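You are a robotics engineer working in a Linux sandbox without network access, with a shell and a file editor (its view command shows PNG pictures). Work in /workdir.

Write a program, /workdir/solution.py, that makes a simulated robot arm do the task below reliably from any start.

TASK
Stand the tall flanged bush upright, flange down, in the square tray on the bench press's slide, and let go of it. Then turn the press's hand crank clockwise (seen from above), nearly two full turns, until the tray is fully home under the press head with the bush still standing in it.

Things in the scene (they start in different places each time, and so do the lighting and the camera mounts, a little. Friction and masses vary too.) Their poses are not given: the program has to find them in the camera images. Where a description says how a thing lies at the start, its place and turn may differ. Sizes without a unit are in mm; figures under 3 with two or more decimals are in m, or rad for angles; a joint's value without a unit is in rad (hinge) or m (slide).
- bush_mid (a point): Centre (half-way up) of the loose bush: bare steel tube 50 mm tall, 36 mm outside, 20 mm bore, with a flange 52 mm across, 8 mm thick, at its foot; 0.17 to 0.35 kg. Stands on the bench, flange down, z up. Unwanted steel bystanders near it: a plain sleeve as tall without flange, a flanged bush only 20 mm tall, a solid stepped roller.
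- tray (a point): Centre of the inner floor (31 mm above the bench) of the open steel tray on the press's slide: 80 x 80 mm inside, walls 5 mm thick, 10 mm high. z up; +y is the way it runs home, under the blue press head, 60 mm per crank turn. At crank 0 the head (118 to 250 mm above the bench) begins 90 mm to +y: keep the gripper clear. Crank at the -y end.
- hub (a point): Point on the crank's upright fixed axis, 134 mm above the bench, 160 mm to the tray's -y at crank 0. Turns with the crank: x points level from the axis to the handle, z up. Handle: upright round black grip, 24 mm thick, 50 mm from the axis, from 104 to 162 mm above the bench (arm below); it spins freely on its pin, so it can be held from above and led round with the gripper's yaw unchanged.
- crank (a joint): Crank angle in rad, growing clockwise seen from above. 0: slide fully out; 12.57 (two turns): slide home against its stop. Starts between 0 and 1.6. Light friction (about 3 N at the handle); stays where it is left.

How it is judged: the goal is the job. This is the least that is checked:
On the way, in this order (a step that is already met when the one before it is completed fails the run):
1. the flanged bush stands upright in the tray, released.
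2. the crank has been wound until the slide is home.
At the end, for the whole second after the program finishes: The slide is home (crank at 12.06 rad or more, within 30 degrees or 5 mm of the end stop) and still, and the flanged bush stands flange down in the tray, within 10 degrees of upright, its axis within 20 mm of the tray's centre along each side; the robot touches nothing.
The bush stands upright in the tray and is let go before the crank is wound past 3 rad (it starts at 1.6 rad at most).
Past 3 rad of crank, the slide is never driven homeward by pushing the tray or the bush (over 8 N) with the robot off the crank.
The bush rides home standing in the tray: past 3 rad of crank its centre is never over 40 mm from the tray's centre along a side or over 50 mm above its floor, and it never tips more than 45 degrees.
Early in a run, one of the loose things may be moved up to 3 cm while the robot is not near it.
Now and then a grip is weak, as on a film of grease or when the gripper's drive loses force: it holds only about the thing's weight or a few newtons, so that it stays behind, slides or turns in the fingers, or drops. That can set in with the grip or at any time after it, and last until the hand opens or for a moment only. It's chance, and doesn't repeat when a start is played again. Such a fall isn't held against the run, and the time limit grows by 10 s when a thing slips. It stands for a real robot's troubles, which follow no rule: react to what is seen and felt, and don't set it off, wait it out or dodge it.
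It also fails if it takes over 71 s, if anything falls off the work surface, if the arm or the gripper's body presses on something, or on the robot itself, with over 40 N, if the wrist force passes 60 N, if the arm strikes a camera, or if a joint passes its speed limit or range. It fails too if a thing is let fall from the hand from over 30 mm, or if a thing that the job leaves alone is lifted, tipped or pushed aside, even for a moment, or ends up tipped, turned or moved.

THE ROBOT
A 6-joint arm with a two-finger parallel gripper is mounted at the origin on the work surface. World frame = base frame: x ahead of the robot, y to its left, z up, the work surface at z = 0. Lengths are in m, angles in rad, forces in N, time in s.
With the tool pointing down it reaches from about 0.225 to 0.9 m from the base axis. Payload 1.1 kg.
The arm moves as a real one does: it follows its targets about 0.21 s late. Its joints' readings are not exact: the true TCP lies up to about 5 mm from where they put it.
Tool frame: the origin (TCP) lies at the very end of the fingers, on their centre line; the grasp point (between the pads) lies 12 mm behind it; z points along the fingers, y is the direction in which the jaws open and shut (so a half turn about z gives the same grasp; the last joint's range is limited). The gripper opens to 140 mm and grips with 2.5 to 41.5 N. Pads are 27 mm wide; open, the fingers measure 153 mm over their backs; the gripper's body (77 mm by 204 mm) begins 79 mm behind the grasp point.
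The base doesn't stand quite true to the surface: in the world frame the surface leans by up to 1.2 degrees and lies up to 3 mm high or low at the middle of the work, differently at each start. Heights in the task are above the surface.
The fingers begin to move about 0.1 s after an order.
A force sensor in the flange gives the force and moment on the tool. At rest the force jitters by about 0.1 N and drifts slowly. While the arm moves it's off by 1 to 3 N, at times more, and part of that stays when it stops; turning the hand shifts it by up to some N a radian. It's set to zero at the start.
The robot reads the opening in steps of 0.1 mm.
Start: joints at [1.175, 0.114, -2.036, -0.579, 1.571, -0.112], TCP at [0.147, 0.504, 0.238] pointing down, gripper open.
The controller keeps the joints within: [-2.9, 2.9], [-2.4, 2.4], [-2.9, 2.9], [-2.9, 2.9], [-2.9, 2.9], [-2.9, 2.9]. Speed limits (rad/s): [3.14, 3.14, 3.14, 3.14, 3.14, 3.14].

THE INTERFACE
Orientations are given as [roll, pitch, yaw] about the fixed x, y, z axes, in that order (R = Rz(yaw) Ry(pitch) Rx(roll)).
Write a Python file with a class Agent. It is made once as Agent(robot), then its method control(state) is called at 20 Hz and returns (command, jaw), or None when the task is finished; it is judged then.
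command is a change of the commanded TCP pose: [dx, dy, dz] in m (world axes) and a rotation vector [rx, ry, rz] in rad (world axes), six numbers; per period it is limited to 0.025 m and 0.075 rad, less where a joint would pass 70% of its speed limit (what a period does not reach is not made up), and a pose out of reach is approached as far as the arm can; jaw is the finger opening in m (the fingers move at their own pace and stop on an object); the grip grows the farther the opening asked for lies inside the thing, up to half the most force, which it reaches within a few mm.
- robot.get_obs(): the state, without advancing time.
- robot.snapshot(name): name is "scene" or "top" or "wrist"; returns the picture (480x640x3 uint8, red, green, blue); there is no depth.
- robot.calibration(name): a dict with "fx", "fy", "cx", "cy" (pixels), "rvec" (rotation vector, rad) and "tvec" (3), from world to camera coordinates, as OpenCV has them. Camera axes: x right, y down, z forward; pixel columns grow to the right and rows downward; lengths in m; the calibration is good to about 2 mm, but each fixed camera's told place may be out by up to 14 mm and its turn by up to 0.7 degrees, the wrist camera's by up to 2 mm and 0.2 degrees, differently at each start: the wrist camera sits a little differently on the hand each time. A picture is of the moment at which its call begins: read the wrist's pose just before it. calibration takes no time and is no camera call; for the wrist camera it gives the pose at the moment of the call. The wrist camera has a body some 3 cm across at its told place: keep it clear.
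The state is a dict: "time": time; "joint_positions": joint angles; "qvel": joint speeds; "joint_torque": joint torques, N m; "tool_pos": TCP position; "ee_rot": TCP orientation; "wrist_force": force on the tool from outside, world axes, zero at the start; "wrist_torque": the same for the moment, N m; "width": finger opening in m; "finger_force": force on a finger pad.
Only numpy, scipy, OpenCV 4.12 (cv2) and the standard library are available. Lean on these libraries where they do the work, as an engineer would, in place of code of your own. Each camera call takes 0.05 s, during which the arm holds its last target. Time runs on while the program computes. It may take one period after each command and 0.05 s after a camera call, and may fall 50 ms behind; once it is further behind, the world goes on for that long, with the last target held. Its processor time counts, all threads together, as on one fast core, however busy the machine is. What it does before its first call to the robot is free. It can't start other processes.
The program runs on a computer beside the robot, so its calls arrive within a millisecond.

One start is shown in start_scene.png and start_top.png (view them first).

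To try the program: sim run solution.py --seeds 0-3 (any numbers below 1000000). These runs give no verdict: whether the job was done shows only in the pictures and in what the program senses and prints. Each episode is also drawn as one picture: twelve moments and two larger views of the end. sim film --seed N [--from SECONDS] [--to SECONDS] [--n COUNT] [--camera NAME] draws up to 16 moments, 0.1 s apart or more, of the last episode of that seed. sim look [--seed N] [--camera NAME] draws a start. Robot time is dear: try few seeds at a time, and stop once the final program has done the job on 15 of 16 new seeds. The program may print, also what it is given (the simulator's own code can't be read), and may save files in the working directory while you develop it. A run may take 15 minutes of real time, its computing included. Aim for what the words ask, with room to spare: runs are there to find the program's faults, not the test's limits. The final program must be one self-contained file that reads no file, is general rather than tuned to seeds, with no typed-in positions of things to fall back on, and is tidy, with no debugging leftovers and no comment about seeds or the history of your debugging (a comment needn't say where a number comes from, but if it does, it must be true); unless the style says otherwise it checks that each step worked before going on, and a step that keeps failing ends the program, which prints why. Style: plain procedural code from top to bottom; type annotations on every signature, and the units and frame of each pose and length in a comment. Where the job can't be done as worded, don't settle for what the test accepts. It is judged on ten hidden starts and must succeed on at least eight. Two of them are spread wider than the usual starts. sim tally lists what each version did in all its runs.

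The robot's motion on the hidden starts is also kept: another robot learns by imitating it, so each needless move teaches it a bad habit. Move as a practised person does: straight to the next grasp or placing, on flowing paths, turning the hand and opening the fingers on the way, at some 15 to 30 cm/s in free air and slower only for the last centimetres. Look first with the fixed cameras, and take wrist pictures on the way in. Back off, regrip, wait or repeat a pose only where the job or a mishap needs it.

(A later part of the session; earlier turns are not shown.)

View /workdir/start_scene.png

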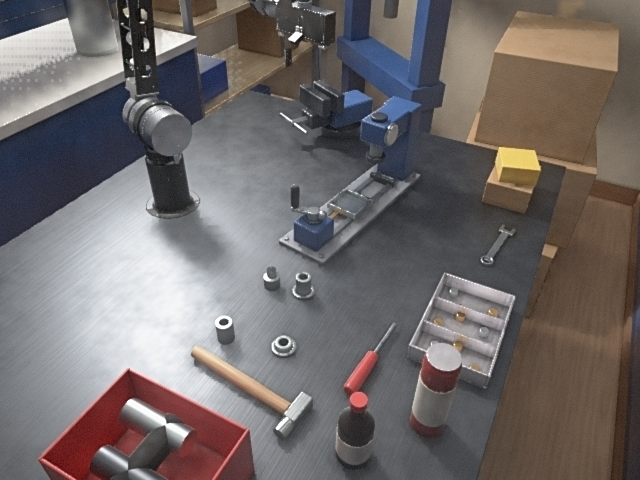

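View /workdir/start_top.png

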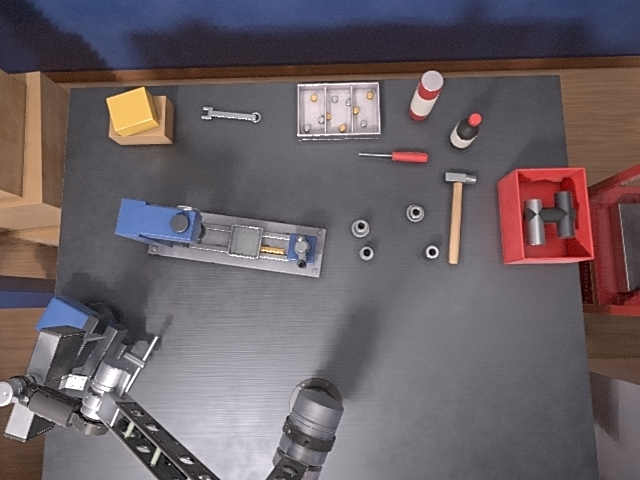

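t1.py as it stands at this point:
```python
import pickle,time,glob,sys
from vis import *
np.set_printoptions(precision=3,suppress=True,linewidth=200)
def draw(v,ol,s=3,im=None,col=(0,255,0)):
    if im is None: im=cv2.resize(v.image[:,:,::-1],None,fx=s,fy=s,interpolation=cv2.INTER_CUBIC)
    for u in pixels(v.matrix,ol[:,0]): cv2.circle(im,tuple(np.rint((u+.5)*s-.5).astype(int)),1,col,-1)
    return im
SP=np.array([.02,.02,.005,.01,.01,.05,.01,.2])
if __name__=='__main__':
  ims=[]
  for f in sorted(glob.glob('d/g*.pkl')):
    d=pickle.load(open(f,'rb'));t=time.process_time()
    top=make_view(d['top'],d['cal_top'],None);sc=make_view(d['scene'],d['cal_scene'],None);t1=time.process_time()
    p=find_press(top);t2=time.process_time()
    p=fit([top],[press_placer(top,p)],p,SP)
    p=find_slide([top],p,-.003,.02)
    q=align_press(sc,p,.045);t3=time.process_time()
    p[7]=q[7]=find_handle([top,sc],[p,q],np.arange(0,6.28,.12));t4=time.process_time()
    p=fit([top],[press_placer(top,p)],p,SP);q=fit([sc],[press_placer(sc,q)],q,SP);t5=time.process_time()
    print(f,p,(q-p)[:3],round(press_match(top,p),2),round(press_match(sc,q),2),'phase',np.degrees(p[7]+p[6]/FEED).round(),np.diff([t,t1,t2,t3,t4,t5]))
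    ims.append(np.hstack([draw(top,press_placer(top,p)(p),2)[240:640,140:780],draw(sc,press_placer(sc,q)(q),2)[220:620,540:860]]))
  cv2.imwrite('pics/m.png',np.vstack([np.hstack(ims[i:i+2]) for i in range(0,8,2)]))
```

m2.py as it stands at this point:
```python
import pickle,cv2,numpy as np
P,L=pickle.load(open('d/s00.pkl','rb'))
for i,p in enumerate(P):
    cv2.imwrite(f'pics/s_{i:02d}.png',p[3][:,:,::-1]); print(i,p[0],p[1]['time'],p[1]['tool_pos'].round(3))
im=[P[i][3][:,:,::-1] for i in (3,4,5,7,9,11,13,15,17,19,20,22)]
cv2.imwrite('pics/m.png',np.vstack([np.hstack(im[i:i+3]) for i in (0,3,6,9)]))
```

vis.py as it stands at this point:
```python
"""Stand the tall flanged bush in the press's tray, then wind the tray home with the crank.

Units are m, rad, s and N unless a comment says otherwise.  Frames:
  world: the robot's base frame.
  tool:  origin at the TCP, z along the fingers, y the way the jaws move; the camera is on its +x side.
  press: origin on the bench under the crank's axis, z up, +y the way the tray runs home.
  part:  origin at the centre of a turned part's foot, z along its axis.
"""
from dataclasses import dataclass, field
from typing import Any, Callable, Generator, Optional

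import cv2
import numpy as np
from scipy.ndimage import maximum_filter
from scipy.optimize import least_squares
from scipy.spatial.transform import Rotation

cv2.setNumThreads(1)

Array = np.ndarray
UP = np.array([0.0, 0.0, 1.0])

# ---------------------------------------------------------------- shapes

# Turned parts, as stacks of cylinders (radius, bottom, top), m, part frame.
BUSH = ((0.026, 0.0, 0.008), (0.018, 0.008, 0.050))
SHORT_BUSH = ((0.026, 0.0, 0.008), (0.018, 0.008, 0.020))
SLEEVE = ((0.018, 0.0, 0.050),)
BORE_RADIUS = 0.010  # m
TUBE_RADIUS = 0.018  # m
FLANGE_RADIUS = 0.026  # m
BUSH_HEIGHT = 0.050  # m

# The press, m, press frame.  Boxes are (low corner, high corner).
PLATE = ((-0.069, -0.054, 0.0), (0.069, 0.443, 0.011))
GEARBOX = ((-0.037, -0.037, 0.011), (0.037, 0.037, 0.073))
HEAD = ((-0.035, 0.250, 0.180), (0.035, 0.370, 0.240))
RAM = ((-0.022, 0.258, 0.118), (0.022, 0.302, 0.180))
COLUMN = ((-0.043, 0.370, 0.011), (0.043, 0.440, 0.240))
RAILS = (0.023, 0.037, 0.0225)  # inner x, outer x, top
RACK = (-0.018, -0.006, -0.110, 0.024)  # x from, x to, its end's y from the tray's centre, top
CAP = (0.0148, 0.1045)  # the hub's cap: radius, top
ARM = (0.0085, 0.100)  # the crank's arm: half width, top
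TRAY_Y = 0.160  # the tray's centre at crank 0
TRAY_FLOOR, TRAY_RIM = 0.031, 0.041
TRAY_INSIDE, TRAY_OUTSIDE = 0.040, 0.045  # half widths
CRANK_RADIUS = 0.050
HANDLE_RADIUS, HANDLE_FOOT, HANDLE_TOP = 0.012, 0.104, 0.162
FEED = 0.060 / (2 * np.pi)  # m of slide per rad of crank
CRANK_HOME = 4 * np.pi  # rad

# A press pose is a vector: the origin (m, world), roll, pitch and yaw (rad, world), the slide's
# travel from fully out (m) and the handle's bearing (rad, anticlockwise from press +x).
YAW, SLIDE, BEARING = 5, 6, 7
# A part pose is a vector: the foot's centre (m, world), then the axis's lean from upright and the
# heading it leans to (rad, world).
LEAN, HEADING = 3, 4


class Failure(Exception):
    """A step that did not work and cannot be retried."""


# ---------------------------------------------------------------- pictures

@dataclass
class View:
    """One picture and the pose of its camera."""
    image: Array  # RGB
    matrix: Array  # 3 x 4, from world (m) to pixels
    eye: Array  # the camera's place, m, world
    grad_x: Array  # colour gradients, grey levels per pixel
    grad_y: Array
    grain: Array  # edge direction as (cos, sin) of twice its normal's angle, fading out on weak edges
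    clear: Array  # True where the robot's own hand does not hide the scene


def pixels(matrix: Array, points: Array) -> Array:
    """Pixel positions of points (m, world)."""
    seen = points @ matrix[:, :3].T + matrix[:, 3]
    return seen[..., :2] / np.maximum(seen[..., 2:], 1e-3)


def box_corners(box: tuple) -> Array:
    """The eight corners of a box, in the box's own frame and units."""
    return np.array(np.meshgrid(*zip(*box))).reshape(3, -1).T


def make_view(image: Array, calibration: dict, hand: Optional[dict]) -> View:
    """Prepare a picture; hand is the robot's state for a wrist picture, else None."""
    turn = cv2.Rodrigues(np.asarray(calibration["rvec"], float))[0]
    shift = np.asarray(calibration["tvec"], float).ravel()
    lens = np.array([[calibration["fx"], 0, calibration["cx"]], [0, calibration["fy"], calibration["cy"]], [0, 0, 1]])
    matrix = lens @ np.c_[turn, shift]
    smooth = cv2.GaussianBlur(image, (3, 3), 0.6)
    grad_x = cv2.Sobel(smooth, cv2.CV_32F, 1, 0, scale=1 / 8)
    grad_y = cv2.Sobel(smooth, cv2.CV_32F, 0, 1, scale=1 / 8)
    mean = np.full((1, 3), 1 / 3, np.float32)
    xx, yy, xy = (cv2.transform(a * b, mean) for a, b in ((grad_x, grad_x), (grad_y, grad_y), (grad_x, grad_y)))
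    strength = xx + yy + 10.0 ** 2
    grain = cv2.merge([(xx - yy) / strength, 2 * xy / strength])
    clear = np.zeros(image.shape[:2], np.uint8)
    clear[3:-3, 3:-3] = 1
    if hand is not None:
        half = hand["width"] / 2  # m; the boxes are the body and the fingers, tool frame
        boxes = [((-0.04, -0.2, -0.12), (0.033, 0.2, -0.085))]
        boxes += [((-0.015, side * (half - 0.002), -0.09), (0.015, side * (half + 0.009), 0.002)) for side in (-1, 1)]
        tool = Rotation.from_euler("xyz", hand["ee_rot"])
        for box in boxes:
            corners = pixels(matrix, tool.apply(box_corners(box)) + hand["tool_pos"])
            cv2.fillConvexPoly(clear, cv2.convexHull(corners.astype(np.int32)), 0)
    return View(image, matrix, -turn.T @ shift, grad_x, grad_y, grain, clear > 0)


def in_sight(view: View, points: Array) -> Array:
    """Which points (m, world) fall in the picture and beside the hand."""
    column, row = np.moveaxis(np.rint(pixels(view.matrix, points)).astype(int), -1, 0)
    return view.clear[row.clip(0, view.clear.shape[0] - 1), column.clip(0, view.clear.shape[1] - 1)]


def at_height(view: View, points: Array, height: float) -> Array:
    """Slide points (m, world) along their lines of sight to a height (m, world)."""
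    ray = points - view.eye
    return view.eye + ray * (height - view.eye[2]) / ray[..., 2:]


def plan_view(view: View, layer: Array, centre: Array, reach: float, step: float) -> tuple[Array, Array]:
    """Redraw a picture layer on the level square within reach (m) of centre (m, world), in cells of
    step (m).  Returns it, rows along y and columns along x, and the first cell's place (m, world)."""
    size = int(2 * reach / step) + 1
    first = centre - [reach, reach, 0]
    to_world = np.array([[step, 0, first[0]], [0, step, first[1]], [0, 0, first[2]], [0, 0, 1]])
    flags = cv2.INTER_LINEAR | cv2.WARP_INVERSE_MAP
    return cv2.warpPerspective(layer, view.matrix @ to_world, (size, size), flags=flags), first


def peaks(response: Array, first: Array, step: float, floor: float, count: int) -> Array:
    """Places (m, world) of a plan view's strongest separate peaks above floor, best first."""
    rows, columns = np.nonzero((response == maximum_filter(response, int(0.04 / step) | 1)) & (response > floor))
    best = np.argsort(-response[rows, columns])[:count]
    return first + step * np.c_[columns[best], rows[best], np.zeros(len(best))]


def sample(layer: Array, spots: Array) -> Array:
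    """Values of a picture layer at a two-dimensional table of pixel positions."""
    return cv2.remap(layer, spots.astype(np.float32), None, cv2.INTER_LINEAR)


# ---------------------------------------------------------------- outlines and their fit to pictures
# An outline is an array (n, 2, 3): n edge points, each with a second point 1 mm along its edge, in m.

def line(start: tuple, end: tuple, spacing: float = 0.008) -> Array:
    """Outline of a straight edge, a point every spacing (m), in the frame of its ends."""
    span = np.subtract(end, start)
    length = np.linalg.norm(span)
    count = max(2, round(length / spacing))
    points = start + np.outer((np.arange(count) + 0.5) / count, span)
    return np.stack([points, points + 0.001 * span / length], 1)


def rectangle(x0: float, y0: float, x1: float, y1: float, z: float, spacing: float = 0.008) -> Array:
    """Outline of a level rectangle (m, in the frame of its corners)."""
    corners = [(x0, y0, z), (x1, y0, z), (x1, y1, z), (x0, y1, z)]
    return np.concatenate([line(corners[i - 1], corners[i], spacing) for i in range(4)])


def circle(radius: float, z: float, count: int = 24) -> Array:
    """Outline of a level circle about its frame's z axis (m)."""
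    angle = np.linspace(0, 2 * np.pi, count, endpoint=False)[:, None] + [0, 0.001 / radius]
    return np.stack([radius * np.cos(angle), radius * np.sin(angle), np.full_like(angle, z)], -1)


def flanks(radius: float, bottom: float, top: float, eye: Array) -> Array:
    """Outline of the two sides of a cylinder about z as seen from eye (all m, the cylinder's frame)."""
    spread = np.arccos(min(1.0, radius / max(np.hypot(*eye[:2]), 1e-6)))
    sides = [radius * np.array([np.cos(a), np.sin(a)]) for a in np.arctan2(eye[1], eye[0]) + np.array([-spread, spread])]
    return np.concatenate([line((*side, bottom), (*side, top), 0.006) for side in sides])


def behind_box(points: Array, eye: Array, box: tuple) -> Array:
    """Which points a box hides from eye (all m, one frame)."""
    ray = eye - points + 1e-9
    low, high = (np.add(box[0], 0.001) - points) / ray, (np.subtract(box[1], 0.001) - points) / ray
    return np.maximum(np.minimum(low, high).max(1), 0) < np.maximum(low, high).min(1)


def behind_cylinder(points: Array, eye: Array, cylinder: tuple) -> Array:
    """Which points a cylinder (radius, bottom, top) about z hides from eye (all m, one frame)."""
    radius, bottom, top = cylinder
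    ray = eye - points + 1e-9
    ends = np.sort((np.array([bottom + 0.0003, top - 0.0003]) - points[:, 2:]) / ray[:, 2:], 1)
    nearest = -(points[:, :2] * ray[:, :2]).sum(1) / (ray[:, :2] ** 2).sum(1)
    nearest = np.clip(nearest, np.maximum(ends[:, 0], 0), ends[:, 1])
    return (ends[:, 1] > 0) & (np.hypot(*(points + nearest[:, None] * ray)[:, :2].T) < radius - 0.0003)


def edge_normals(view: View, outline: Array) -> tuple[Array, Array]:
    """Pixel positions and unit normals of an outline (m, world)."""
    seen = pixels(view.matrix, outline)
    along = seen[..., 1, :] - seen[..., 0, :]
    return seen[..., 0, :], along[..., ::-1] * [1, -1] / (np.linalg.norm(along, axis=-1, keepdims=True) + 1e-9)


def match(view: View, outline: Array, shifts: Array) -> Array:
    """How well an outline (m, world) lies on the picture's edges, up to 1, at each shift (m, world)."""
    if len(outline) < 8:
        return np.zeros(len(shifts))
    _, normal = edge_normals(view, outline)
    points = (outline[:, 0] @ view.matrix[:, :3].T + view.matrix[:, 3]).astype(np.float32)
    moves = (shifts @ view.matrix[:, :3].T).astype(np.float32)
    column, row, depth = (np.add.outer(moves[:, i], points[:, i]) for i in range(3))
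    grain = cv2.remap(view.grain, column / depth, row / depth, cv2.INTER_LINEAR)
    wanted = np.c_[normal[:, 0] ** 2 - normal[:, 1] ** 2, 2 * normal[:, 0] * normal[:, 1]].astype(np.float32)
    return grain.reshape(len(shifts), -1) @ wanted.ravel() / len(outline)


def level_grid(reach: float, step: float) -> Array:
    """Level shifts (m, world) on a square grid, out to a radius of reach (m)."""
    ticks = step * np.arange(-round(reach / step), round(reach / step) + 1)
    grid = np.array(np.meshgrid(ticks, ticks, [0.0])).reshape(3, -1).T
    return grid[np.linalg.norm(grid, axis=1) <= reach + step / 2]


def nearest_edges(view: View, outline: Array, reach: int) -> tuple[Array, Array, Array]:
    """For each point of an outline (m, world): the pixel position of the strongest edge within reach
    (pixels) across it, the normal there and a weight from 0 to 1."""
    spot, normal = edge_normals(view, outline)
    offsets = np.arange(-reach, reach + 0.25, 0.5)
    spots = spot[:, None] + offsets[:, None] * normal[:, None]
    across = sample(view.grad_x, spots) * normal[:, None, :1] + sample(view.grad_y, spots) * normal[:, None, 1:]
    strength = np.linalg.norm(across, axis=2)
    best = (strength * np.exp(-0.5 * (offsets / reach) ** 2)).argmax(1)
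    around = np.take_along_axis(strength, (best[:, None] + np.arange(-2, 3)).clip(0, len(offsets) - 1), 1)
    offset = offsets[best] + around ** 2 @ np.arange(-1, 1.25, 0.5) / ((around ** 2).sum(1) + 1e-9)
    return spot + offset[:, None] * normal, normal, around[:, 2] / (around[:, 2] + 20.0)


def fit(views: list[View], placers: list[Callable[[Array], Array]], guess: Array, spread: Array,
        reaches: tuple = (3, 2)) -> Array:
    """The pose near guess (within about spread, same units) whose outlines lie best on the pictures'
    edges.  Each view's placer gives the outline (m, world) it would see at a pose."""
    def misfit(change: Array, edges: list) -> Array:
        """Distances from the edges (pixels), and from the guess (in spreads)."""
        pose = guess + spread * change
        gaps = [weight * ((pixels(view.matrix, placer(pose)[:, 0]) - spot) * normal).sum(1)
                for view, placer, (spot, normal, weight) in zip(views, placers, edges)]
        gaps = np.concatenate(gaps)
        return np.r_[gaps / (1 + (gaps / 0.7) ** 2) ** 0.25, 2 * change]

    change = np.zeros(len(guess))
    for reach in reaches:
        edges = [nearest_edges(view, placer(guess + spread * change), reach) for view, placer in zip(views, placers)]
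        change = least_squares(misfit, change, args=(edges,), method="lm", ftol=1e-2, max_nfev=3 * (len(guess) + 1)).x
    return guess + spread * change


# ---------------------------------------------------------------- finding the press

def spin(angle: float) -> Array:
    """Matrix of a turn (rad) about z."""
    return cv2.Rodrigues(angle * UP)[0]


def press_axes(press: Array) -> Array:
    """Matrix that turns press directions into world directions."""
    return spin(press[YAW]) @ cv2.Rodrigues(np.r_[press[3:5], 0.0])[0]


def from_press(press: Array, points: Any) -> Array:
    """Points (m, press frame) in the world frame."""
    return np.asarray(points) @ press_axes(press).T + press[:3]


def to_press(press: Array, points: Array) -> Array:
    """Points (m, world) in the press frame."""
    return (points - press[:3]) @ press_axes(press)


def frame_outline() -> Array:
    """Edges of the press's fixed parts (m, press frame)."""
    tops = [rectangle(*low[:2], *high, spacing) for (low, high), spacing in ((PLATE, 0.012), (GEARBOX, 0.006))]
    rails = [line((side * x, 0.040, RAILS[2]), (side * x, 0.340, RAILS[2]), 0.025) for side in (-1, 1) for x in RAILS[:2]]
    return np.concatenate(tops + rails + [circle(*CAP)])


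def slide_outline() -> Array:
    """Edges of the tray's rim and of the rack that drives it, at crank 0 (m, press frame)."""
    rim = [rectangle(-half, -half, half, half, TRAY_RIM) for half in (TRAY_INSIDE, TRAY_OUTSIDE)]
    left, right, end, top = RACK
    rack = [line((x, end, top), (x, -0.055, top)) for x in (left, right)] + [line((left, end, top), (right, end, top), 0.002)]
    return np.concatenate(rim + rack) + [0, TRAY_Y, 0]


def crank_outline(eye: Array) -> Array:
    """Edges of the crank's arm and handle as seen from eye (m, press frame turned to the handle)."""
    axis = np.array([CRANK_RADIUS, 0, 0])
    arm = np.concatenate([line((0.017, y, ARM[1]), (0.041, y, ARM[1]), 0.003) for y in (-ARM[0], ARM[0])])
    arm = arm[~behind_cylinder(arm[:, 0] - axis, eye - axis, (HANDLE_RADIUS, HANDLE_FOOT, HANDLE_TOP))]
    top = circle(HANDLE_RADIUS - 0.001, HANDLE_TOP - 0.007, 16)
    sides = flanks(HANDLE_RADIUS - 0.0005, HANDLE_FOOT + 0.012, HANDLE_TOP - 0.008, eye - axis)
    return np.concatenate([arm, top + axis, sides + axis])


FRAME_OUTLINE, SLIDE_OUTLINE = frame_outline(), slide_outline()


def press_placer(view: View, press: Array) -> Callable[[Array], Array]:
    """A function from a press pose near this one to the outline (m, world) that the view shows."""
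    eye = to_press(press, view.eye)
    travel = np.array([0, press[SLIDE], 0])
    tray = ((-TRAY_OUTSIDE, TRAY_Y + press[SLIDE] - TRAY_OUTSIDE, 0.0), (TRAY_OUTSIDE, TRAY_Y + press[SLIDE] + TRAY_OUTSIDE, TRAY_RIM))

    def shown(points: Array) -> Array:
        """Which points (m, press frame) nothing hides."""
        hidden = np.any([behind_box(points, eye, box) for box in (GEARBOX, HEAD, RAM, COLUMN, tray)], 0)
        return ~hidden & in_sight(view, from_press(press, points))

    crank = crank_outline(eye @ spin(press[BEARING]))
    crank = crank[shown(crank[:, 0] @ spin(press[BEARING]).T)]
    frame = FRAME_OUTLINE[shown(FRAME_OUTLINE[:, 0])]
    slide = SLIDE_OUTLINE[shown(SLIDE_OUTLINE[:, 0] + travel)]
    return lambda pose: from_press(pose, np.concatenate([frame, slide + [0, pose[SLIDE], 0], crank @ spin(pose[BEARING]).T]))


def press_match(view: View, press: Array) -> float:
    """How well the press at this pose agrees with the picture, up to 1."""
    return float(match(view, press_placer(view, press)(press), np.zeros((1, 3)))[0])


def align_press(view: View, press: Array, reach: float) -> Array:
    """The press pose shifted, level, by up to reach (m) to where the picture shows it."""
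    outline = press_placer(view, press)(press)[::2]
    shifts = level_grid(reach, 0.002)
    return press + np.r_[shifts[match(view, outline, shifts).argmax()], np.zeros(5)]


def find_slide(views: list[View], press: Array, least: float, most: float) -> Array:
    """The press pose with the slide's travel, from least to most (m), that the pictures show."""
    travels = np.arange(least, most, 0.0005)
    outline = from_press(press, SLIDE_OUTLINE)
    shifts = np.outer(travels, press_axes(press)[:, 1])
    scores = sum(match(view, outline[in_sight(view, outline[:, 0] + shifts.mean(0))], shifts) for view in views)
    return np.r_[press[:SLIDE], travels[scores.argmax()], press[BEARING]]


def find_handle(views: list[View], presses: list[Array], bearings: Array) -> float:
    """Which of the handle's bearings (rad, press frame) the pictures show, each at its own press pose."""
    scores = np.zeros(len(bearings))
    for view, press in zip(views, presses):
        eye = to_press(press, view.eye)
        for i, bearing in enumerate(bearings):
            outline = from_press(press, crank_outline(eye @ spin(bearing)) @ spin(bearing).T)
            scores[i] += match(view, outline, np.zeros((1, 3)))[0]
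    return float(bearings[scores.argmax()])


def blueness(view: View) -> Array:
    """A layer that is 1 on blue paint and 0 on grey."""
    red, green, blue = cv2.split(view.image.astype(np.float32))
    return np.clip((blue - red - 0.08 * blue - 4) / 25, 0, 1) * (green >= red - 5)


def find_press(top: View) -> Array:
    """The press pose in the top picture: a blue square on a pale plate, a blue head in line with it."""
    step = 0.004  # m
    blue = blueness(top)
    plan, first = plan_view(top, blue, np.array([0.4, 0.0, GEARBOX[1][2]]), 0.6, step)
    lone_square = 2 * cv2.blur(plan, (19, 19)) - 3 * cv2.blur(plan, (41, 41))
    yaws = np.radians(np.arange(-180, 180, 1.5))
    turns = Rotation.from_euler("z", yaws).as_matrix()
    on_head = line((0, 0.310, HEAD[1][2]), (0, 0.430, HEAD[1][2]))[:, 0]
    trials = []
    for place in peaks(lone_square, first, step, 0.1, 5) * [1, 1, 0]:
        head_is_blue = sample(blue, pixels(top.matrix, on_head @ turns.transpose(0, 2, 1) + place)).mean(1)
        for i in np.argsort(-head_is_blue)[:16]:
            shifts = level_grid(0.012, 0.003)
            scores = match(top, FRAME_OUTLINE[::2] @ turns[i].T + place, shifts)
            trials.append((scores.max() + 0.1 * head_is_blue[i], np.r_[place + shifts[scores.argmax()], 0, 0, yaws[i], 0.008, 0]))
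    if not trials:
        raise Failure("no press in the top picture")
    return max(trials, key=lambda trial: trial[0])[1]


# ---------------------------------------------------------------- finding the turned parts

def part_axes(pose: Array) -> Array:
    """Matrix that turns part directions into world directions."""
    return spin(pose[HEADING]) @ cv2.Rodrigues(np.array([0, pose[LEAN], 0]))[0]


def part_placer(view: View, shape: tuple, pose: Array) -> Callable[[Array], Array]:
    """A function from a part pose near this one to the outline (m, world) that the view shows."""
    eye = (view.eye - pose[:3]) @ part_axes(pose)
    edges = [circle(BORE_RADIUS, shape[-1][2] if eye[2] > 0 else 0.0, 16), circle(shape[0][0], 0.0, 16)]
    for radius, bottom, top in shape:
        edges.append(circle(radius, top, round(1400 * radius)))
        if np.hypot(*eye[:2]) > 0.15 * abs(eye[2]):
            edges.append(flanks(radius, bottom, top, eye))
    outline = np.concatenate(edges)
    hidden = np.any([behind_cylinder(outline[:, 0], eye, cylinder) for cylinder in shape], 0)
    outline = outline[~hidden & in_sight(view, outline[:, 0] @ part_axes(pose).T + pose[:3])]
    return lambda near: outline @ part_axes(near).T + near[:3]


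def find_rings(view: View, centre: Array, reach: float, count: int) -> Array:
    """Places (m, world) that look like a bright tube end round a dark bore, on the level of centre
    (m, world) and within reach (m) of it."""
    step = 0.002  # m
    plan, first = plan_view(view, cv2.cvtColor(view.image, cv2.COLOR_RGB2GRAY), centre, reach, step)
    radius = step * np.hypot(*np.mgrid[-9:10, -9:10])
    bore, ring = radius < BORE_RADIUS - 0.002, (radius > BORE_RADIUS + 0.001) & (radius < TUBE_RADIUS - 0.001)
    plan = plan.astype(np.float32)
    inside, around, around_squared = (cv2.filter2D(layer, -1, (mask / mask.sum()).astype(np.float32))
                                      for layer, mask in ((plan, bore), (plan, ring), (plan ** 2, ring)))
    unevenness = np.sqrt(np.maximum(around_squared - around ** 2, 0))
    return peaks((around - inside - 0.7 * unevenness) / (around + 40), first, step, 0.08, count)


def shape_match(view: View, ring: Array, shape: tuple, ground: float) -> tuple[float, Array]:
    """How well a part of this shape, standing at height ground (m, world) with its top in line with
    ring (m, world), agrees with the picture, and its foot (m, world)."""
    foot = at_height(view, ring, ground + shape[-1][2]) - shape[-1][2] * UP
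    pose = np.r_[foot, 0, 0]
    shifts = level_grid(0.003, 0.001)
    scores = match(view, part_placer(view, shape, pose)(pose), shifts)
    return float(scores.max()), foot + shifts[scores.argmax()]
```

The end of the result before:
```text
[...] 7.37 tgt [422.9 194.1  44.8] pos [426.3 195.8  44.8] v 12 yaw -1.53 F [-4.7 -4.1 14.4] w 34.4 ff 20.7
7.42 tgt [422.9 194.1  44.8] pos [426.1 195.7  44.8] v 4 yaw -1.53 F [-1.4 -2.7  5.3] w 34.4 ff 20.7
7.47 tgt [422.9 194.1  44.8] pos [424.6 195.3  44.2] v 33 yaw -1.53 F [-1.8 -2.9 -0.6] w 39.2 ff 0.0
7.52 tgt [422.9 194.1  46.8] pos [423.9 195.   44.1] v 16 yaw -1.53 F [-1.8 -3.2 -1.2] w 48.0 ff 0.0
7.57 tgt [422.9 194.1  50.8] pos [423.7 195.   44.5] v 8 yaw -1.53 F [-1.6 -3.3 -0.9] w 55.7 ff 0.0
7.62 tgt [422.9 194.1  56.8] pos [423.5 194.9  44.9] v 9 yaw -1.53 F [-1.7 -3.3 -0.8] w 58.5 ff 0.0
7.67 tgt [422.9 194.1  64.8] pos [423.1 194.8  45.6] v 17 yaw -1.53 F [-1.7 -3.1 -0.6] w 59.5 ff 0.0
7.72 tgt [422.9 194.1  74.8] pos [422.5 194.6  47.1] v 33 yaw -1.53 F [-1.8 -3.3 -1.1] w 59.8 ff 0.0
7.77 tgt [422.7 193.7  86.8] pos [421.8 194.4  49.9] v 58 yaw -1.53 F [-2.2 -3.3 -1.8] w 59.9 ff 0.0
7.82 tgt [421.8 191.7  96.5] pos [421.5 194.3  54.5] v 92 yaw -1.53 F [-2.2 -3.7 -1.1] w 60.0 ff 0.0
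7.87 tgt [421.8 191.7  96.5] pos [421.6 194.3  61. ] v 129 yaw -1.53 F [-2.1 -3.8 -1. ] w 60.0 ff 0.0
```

```bash
cd /workdir; cat > pp.py <<'E'
import pickle,sys,numpy as np,glob,cv2
f=sys.argv[1] if sys.argv[1]!='-' else sorted(glob.glob('d/r_*'))[-1]
P,L=pickle.load(open(f,'rb'))
ids=eval(sys.argv[2]) if len(sys.argv)>2 else range(2,len(P))
im=[cv2.putText(P[i][3][:,:,::-1].copy(),'%d t=%.2f'%(i,P[i][1]['time']),(10,460),0,.7,(0,255,255),2) for i in ids]
while len(im)%3: im.append(im[0]*0)
cv2.imwrite('pics/m.png',np.vstack([np.hstack(im[i:i+3]) for i in range(0,len(im),3)]))
E
python3 pp.py -
```

View /workdir/pics/m.png

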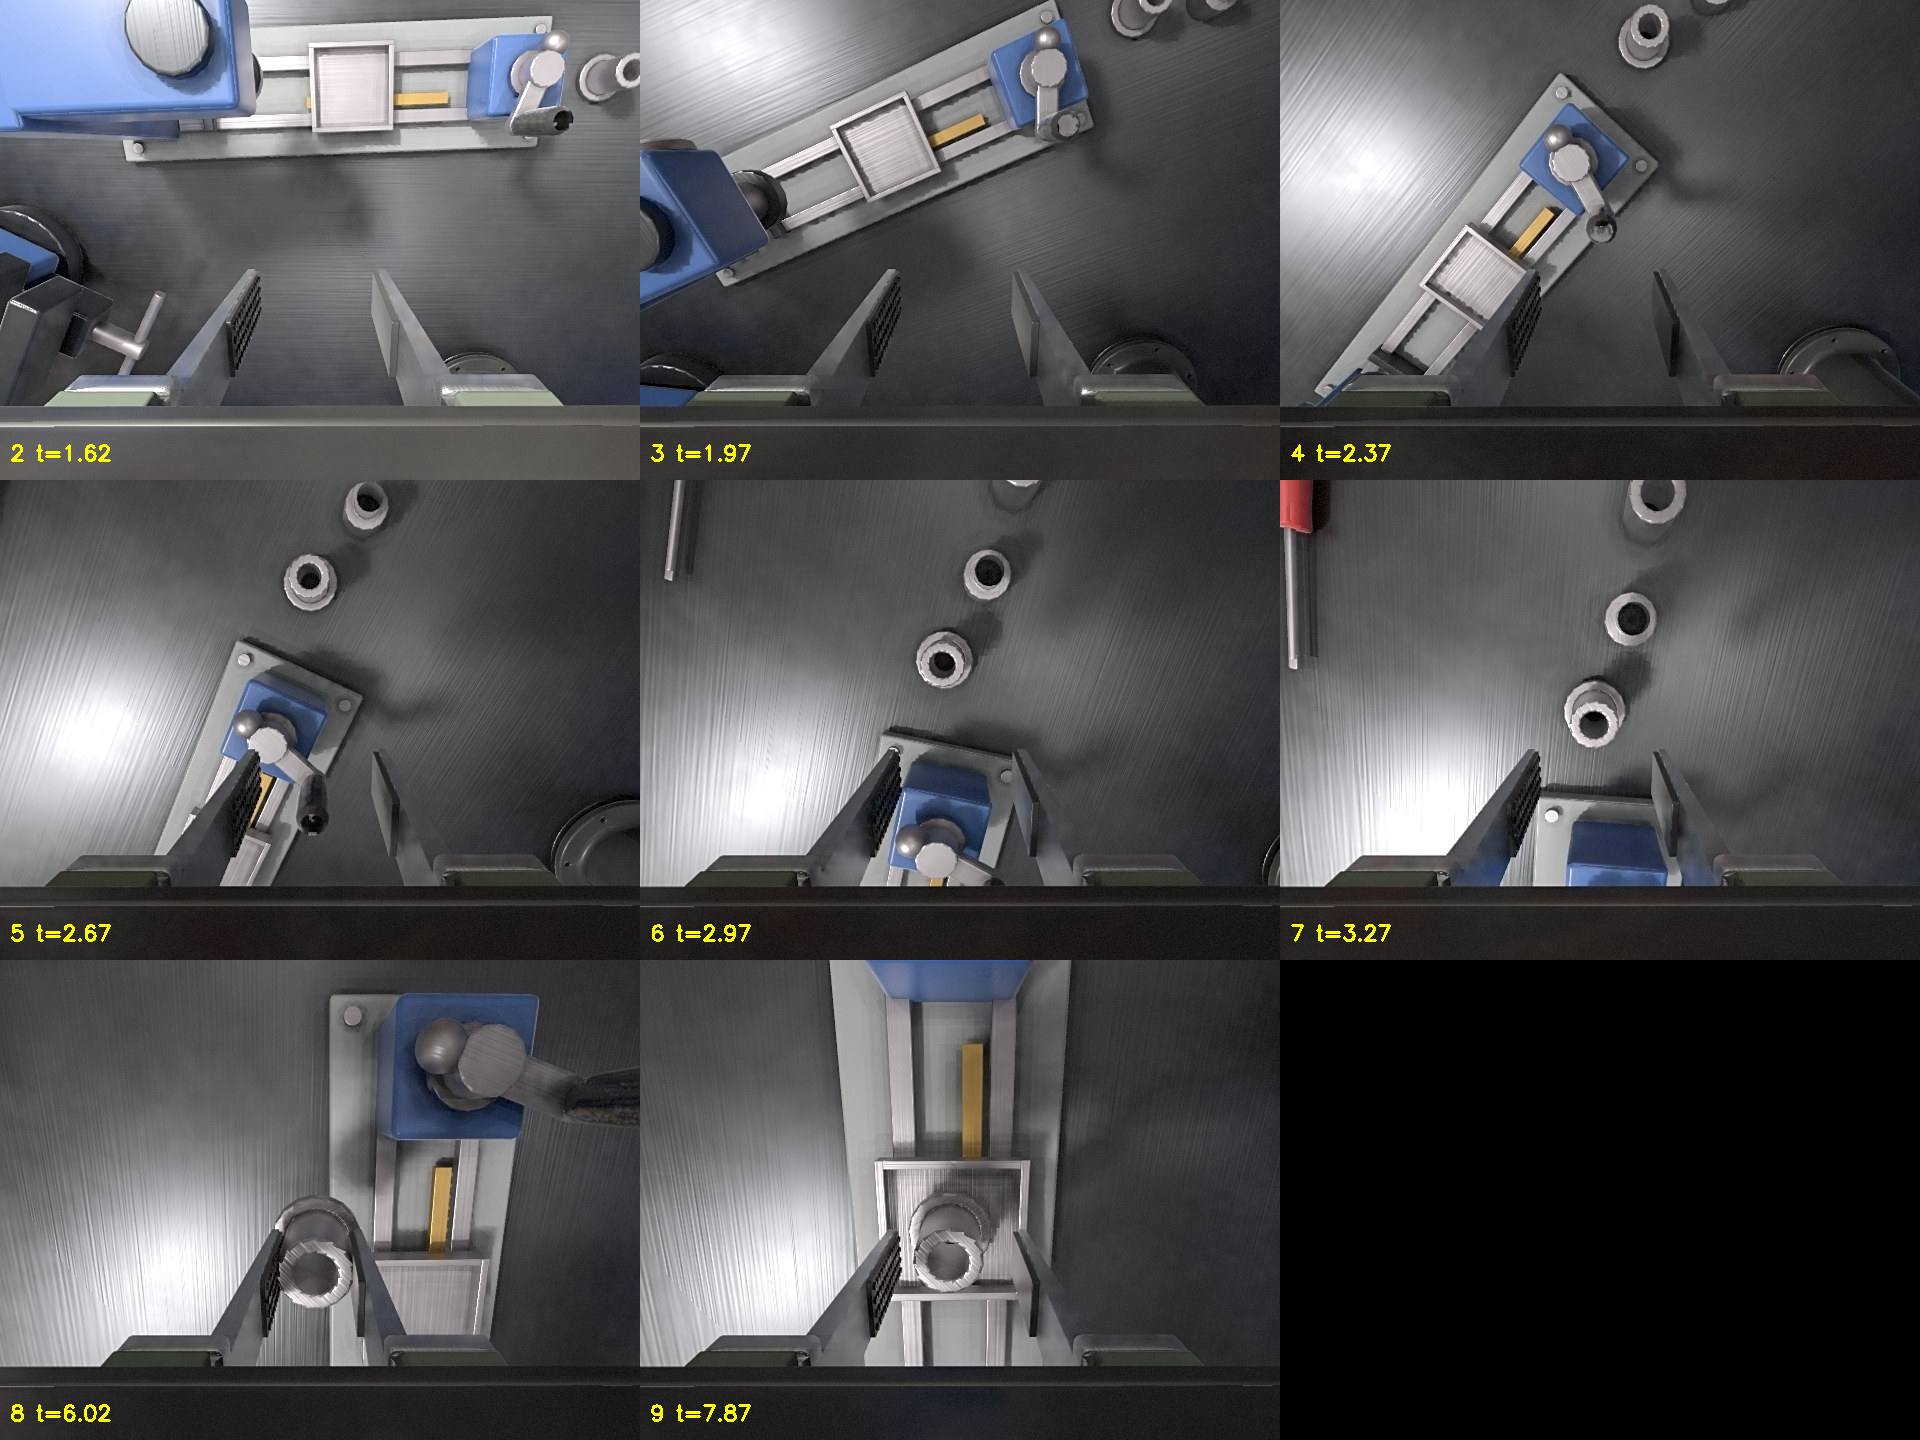

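```bash
cd /workdir; cat > t4.py <<'E'
from t1 import *
P,L=pickle.load(open(sorted(glob.glob('d/r_*'))[0],'rb'))
V=[make_view(q[3],q[2],q[1] if q[0]=='wrist' else None) for q in P]
vs=V[2:8][2:]
pose=np.array([.4616,-.1058,-.003,0,0])
for v in vs:
    q=fit([v],[part_placer(v,BUSH,pose)],pose,np.array([.005,.005,.02,.001,.001]),(3,2,2));print(q*1e3)
for nm,r,z in(('bore',.01,.05),('tube',.018,.05),('flange',.026,.008)):
    pl=[]
    for v in V[2:8]:
        base=circle(1.0,0,36); o=circle(r,z,36)
        m=in_sight(v,o[:,0]+pose[:3])&~behind_cylinder(o[:,0],v.eye-pose[:3],BUSH[1])
        if m.sum()>8: pl.append((v,lambda a,m=m:circle(a[3],0,36)[m]+a[:3]))
    print(nm,len(pl),1e3*fit([a for a,b in pl],[b for a,b in pl],np.r_[pose[:2],z-.002,r],np.array([.005,.005,.02,.003]),(3,2,2)))
p=find_press(V[0]);p[7]=2.79;p[6]=.0113;p=align_press(V[3],p,.04)
for i in (2,3,4,5,6,7,8,9):
    p=fit([V[i]],[press_placer(V[i],p)],p,np.array([.005,.005,.005,.005,.005,.01,.003,.1]),(4,3,2));print(i,p*1e3,press_match(V[i],p))
ims=[]
for i,foot in((7,pose[:3]),(8,P[8][1]['tool_pos']-.013*UP),(9,np.array([.4255,.1945,.031]))):
    v=V[i];q=np.r_[foot,0,0];q=fit([v],[part_placer(v,BUSH,q)],q,np.array([.005,.005,.01,.001,.001]),(4,3,2));print(q[:3]*1e3,(q[:3]-P[i][1]['tool_pos'])*1e3)
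    ims.append(draw(v,part_placer(v,BUSH,q)(q),4)[720:1480,980:1580])
cv2.imwrite('pics/m.png',np.hstack(ims))
E
python3 t4.py
```

View /workdir/pics/m.png

```text
[ 462.816 -109.235  -13.403   -0.021   -0.   ]
[ 462.603 -107.301  -14.124   -0.005   -0.   ]
[ 461.933 -105.386  -11.541    0.001    0.   ]
[ 461.577 -103.984  -13.29    -0.008    0.   ]
bore 4 [ 460.898 -106.53    46.617   10.326]
tube 6 [ 461.204 -106.47    46.369   16.846]
flange 6 [ 461.637 -106.278    4.03    25.205]
2 [ 430.467   24.418   -1.492    0.556   -5.035   42.809    9.857 2796.554] 0.6776214838027954
3 [ 430.101   24.792   -1.084    1.608   -8.134   41.52     9.574 2790.63 ] 0.6996801495552063
4 [ 430.174   24.609   -2.103    2.117  -10.413   40.912   10.573 2805.725] 0.6666368246078491
5 [ 430.132   24.36    -1.389    1.927  -11.422   41.983   11.621 2786.72 ] 0.6387183666229248
6 [ 430.511   24.837   -1.15     1.908  -11.546   43.453   11.621 2786.72 ] 0.5798889994621277
Traceback (most recent call last):
  File "/workdir/t4.py", line 17, in <module>
    p=fit([V[i]],[press_placer(V[i],p)],p,np.array([.005,.005,.005,.005,.005,.01,.003,.1]),(4,3,2));print(i,p*1e3,press_match(V[i],p))
  File "/workdir/vis.py", line 252, in fit
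    edges = [nearest_edges(view, placer(guess + spread * change), reach) for view, placer in zip(views, placers)]
             ~~~~~~~~~~~~~^^^^^^^^^^^^^^^^^^^^^^^^^^^^^^^^^^^^^^^^^^^^^^
  File "/workdir/vis.py", line 230, in nearest_edges
    across = sample(view.grad_x, spots) * normal[:, None, :1] + sample(view.grad_y, spots) * normal[:, None, 1:]
             ~~~~~~^^^^^^^^^^^^^^^^^^^^
  File "/workdir/vis.py", line 146, in sample
    return cv2.remap(layer, spots.astype(np.float32), None, cv2.INTER_LINEAR)
           ~~~~~~~~~^^^^^^^^^^^^^^^^^^^^^^^^^^^^^^^^^^^^^^^^^^^^^^^^^^^^^^^^^
cv2.error: OpenCV(4.12.0) /io/opencv/modules/imgproc/src/imgwarp.cpp:1703: error: (-215:Assertion failed) !_map1.empty() in function 'remap'
```

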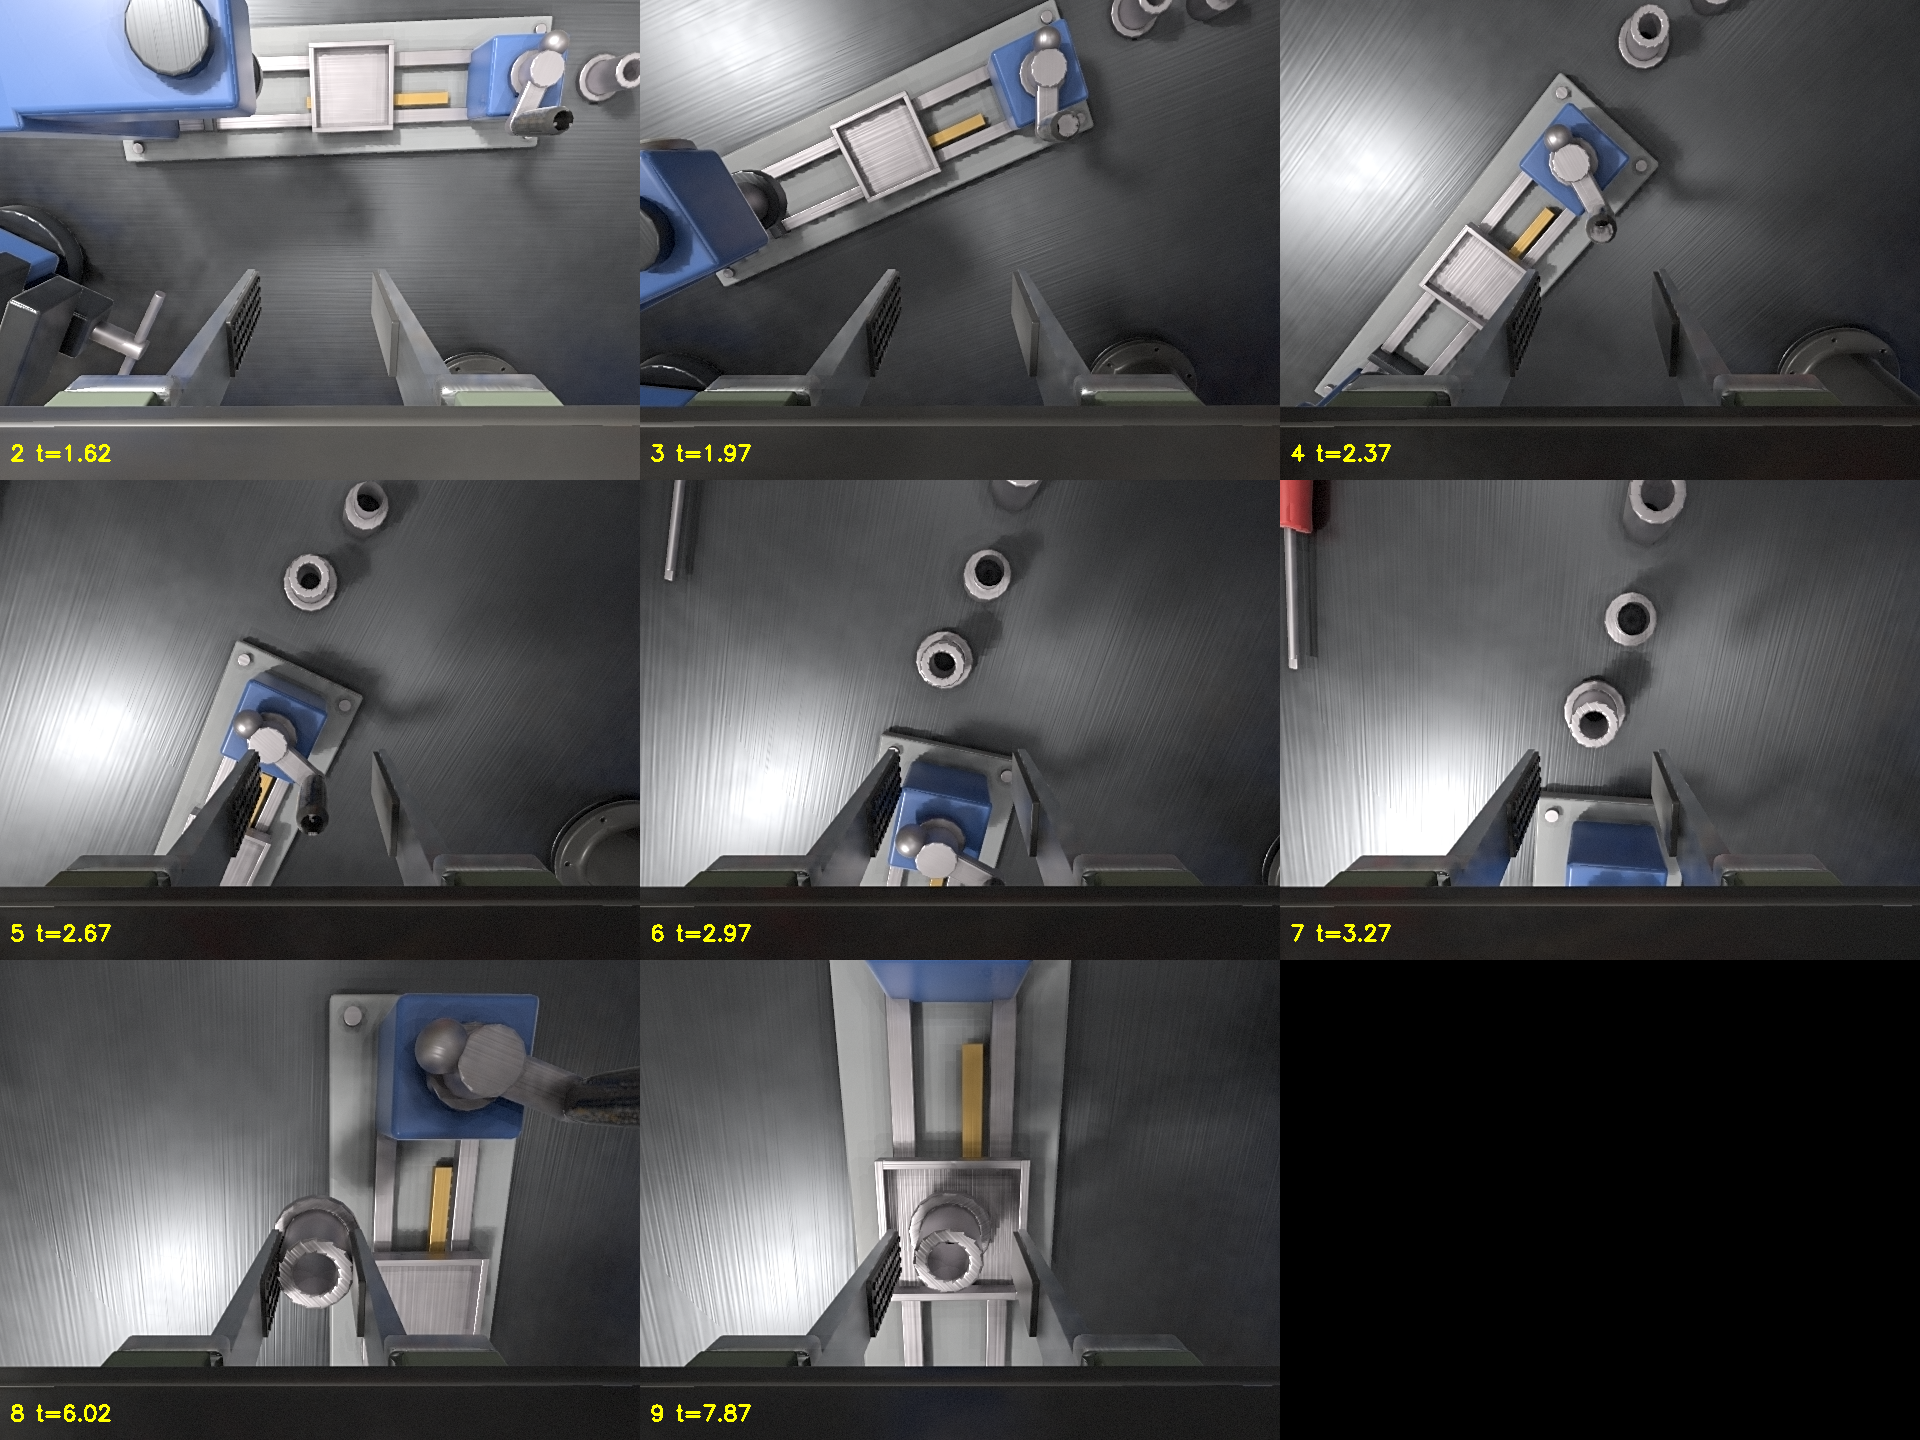

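```bash
cd /workdir; python3 - <<'E'
s=open('vis.py').read()
s=s.replace("""# Turned parts, as stacks of cylinders (radius, bottom, top), m, part frame.
BUSH = ((0.026, 0.0, 0.008), (0.018, 0.008, 0.050))
SHORT_BUSH = ((0.026, 0.0, 0.008), (0.018, 0.008, 0.020))
SLEEVE = ((0.018, 0.0, 0.050),)
BORE_RADIUS = 0.010  # m
""","""# Turned parts, as stacks of cylinders (radius, bottom, top), m, part frame.  The radii are those of the
# edges that show in pictures, a little inside the nominal ones.
BUSH = ((0.0253, 0.0, 0.008), (0.017, 0.008, 0.050))
SHORT_BUSH = ((0.0253, 0.0, 0.008), (0.017, 0.008, 0.020))
SLEEVE = ((0.017, 0.0, 0.050),)
BORE_RADIUS = 0.0103  # m
""")
s=s.replace("""        boxes = [((-0.04, -0.2, -0.12), (0.033, 0.2, -0.085))]
        boxes += [((-0.015, side * (half - 0.002), -0.09), (0.015, side * (half + 0.009), 0.002)) for side in (-1, 1)]
""","""        boxes = [((-0.04, -0.2, -0.092), (0.004, 0.2, -0.091))]
        for side in (-1, 1):
            boxes.append(((-0.014, side * (half - 0.001), -0.09), (0.014, side * (half + 0.008), 0.001)))
            boxes.append(((-0.014, side * half, -0.09), (0.016, side * (half + 0.042), -0.079)))
""")
open('vis.py','w').write(s)
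E
sed -i 's/^for i in (2,3,4,5,6,7,8,9)/for i in (2,3,4,5,6,8,9)/' t4.py
cat >> t4.py <<'E'
ms=[(V[i].image[:,:,::-1]*(0.55+0.45*V[i].clear[...,None])+[0,0,70]*~V[i].clear[...,None]).astype(np.uint8) for i in (2,7,8)]
cv2.imwrite('pics/m.png',np.vstack([np.pad(np.hstack(ims),((0,0),(0,120),(0,0))),np.hstack(ms)]))
E
python3 t4.py
```

View /workdir/pics/m.png

```text
[ 461.633 -107.236   -6.444   -0.039   -0.   ]
[ 461.522 -106.638   -5.731   -0.03    -0.   ]
[ 461.564 -106.27    -4.622   -0.02     0.   ]
[ 461.34  -105.807   -6.02    -0.045    0.   ]
bore 4 [ 460.898 -106.53    46.617   10.326]
tube 6 [ 461.204 -106.47    46.369   16.846]
flange 6 [ 461.617 -106.262    4.147   25.211]
2 [ 430.467   24.418   -1.492    0.556   -5.035   42.809    9.857 2796.554] 0.6776214838027954
3 [ 430.101   24.792   -1.084    1.608   -8.134   41.52     9.574 2790.63 ] 0.6996801495552063
4 [ 430.073   24.624   -2.052    2.522  -10.263   39.611   10.477 2805.742] 0.6737345457077026
5 [ 430.15    24.736   -1.818    2.349  -11.539   40.627   10.844 2805.65 ] 0.60129714012146
6 [ 430.004   25.215   -2.426    2.452  -11.651   42.515   10.844 2793.161] 0.5404715538024902
8 [ 432.033   23.371   -1.171    1.687  -11.915   43.998   10.502 2780.962] 0.4882707893848419
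9 [ 432.12    23.606   -1.302    0.319  -11.848   43.213   10.585 2780.962] 0.7203747034072876
[ 461.325 -105.851   -5.778] [   4.676   -6.468 -112.468]
[505.139 119.93   75.313] [ -0.698  -0.861 -17.236]
[425.618 194.119  29.299] [  4.024  -0.206 -31.663]
```

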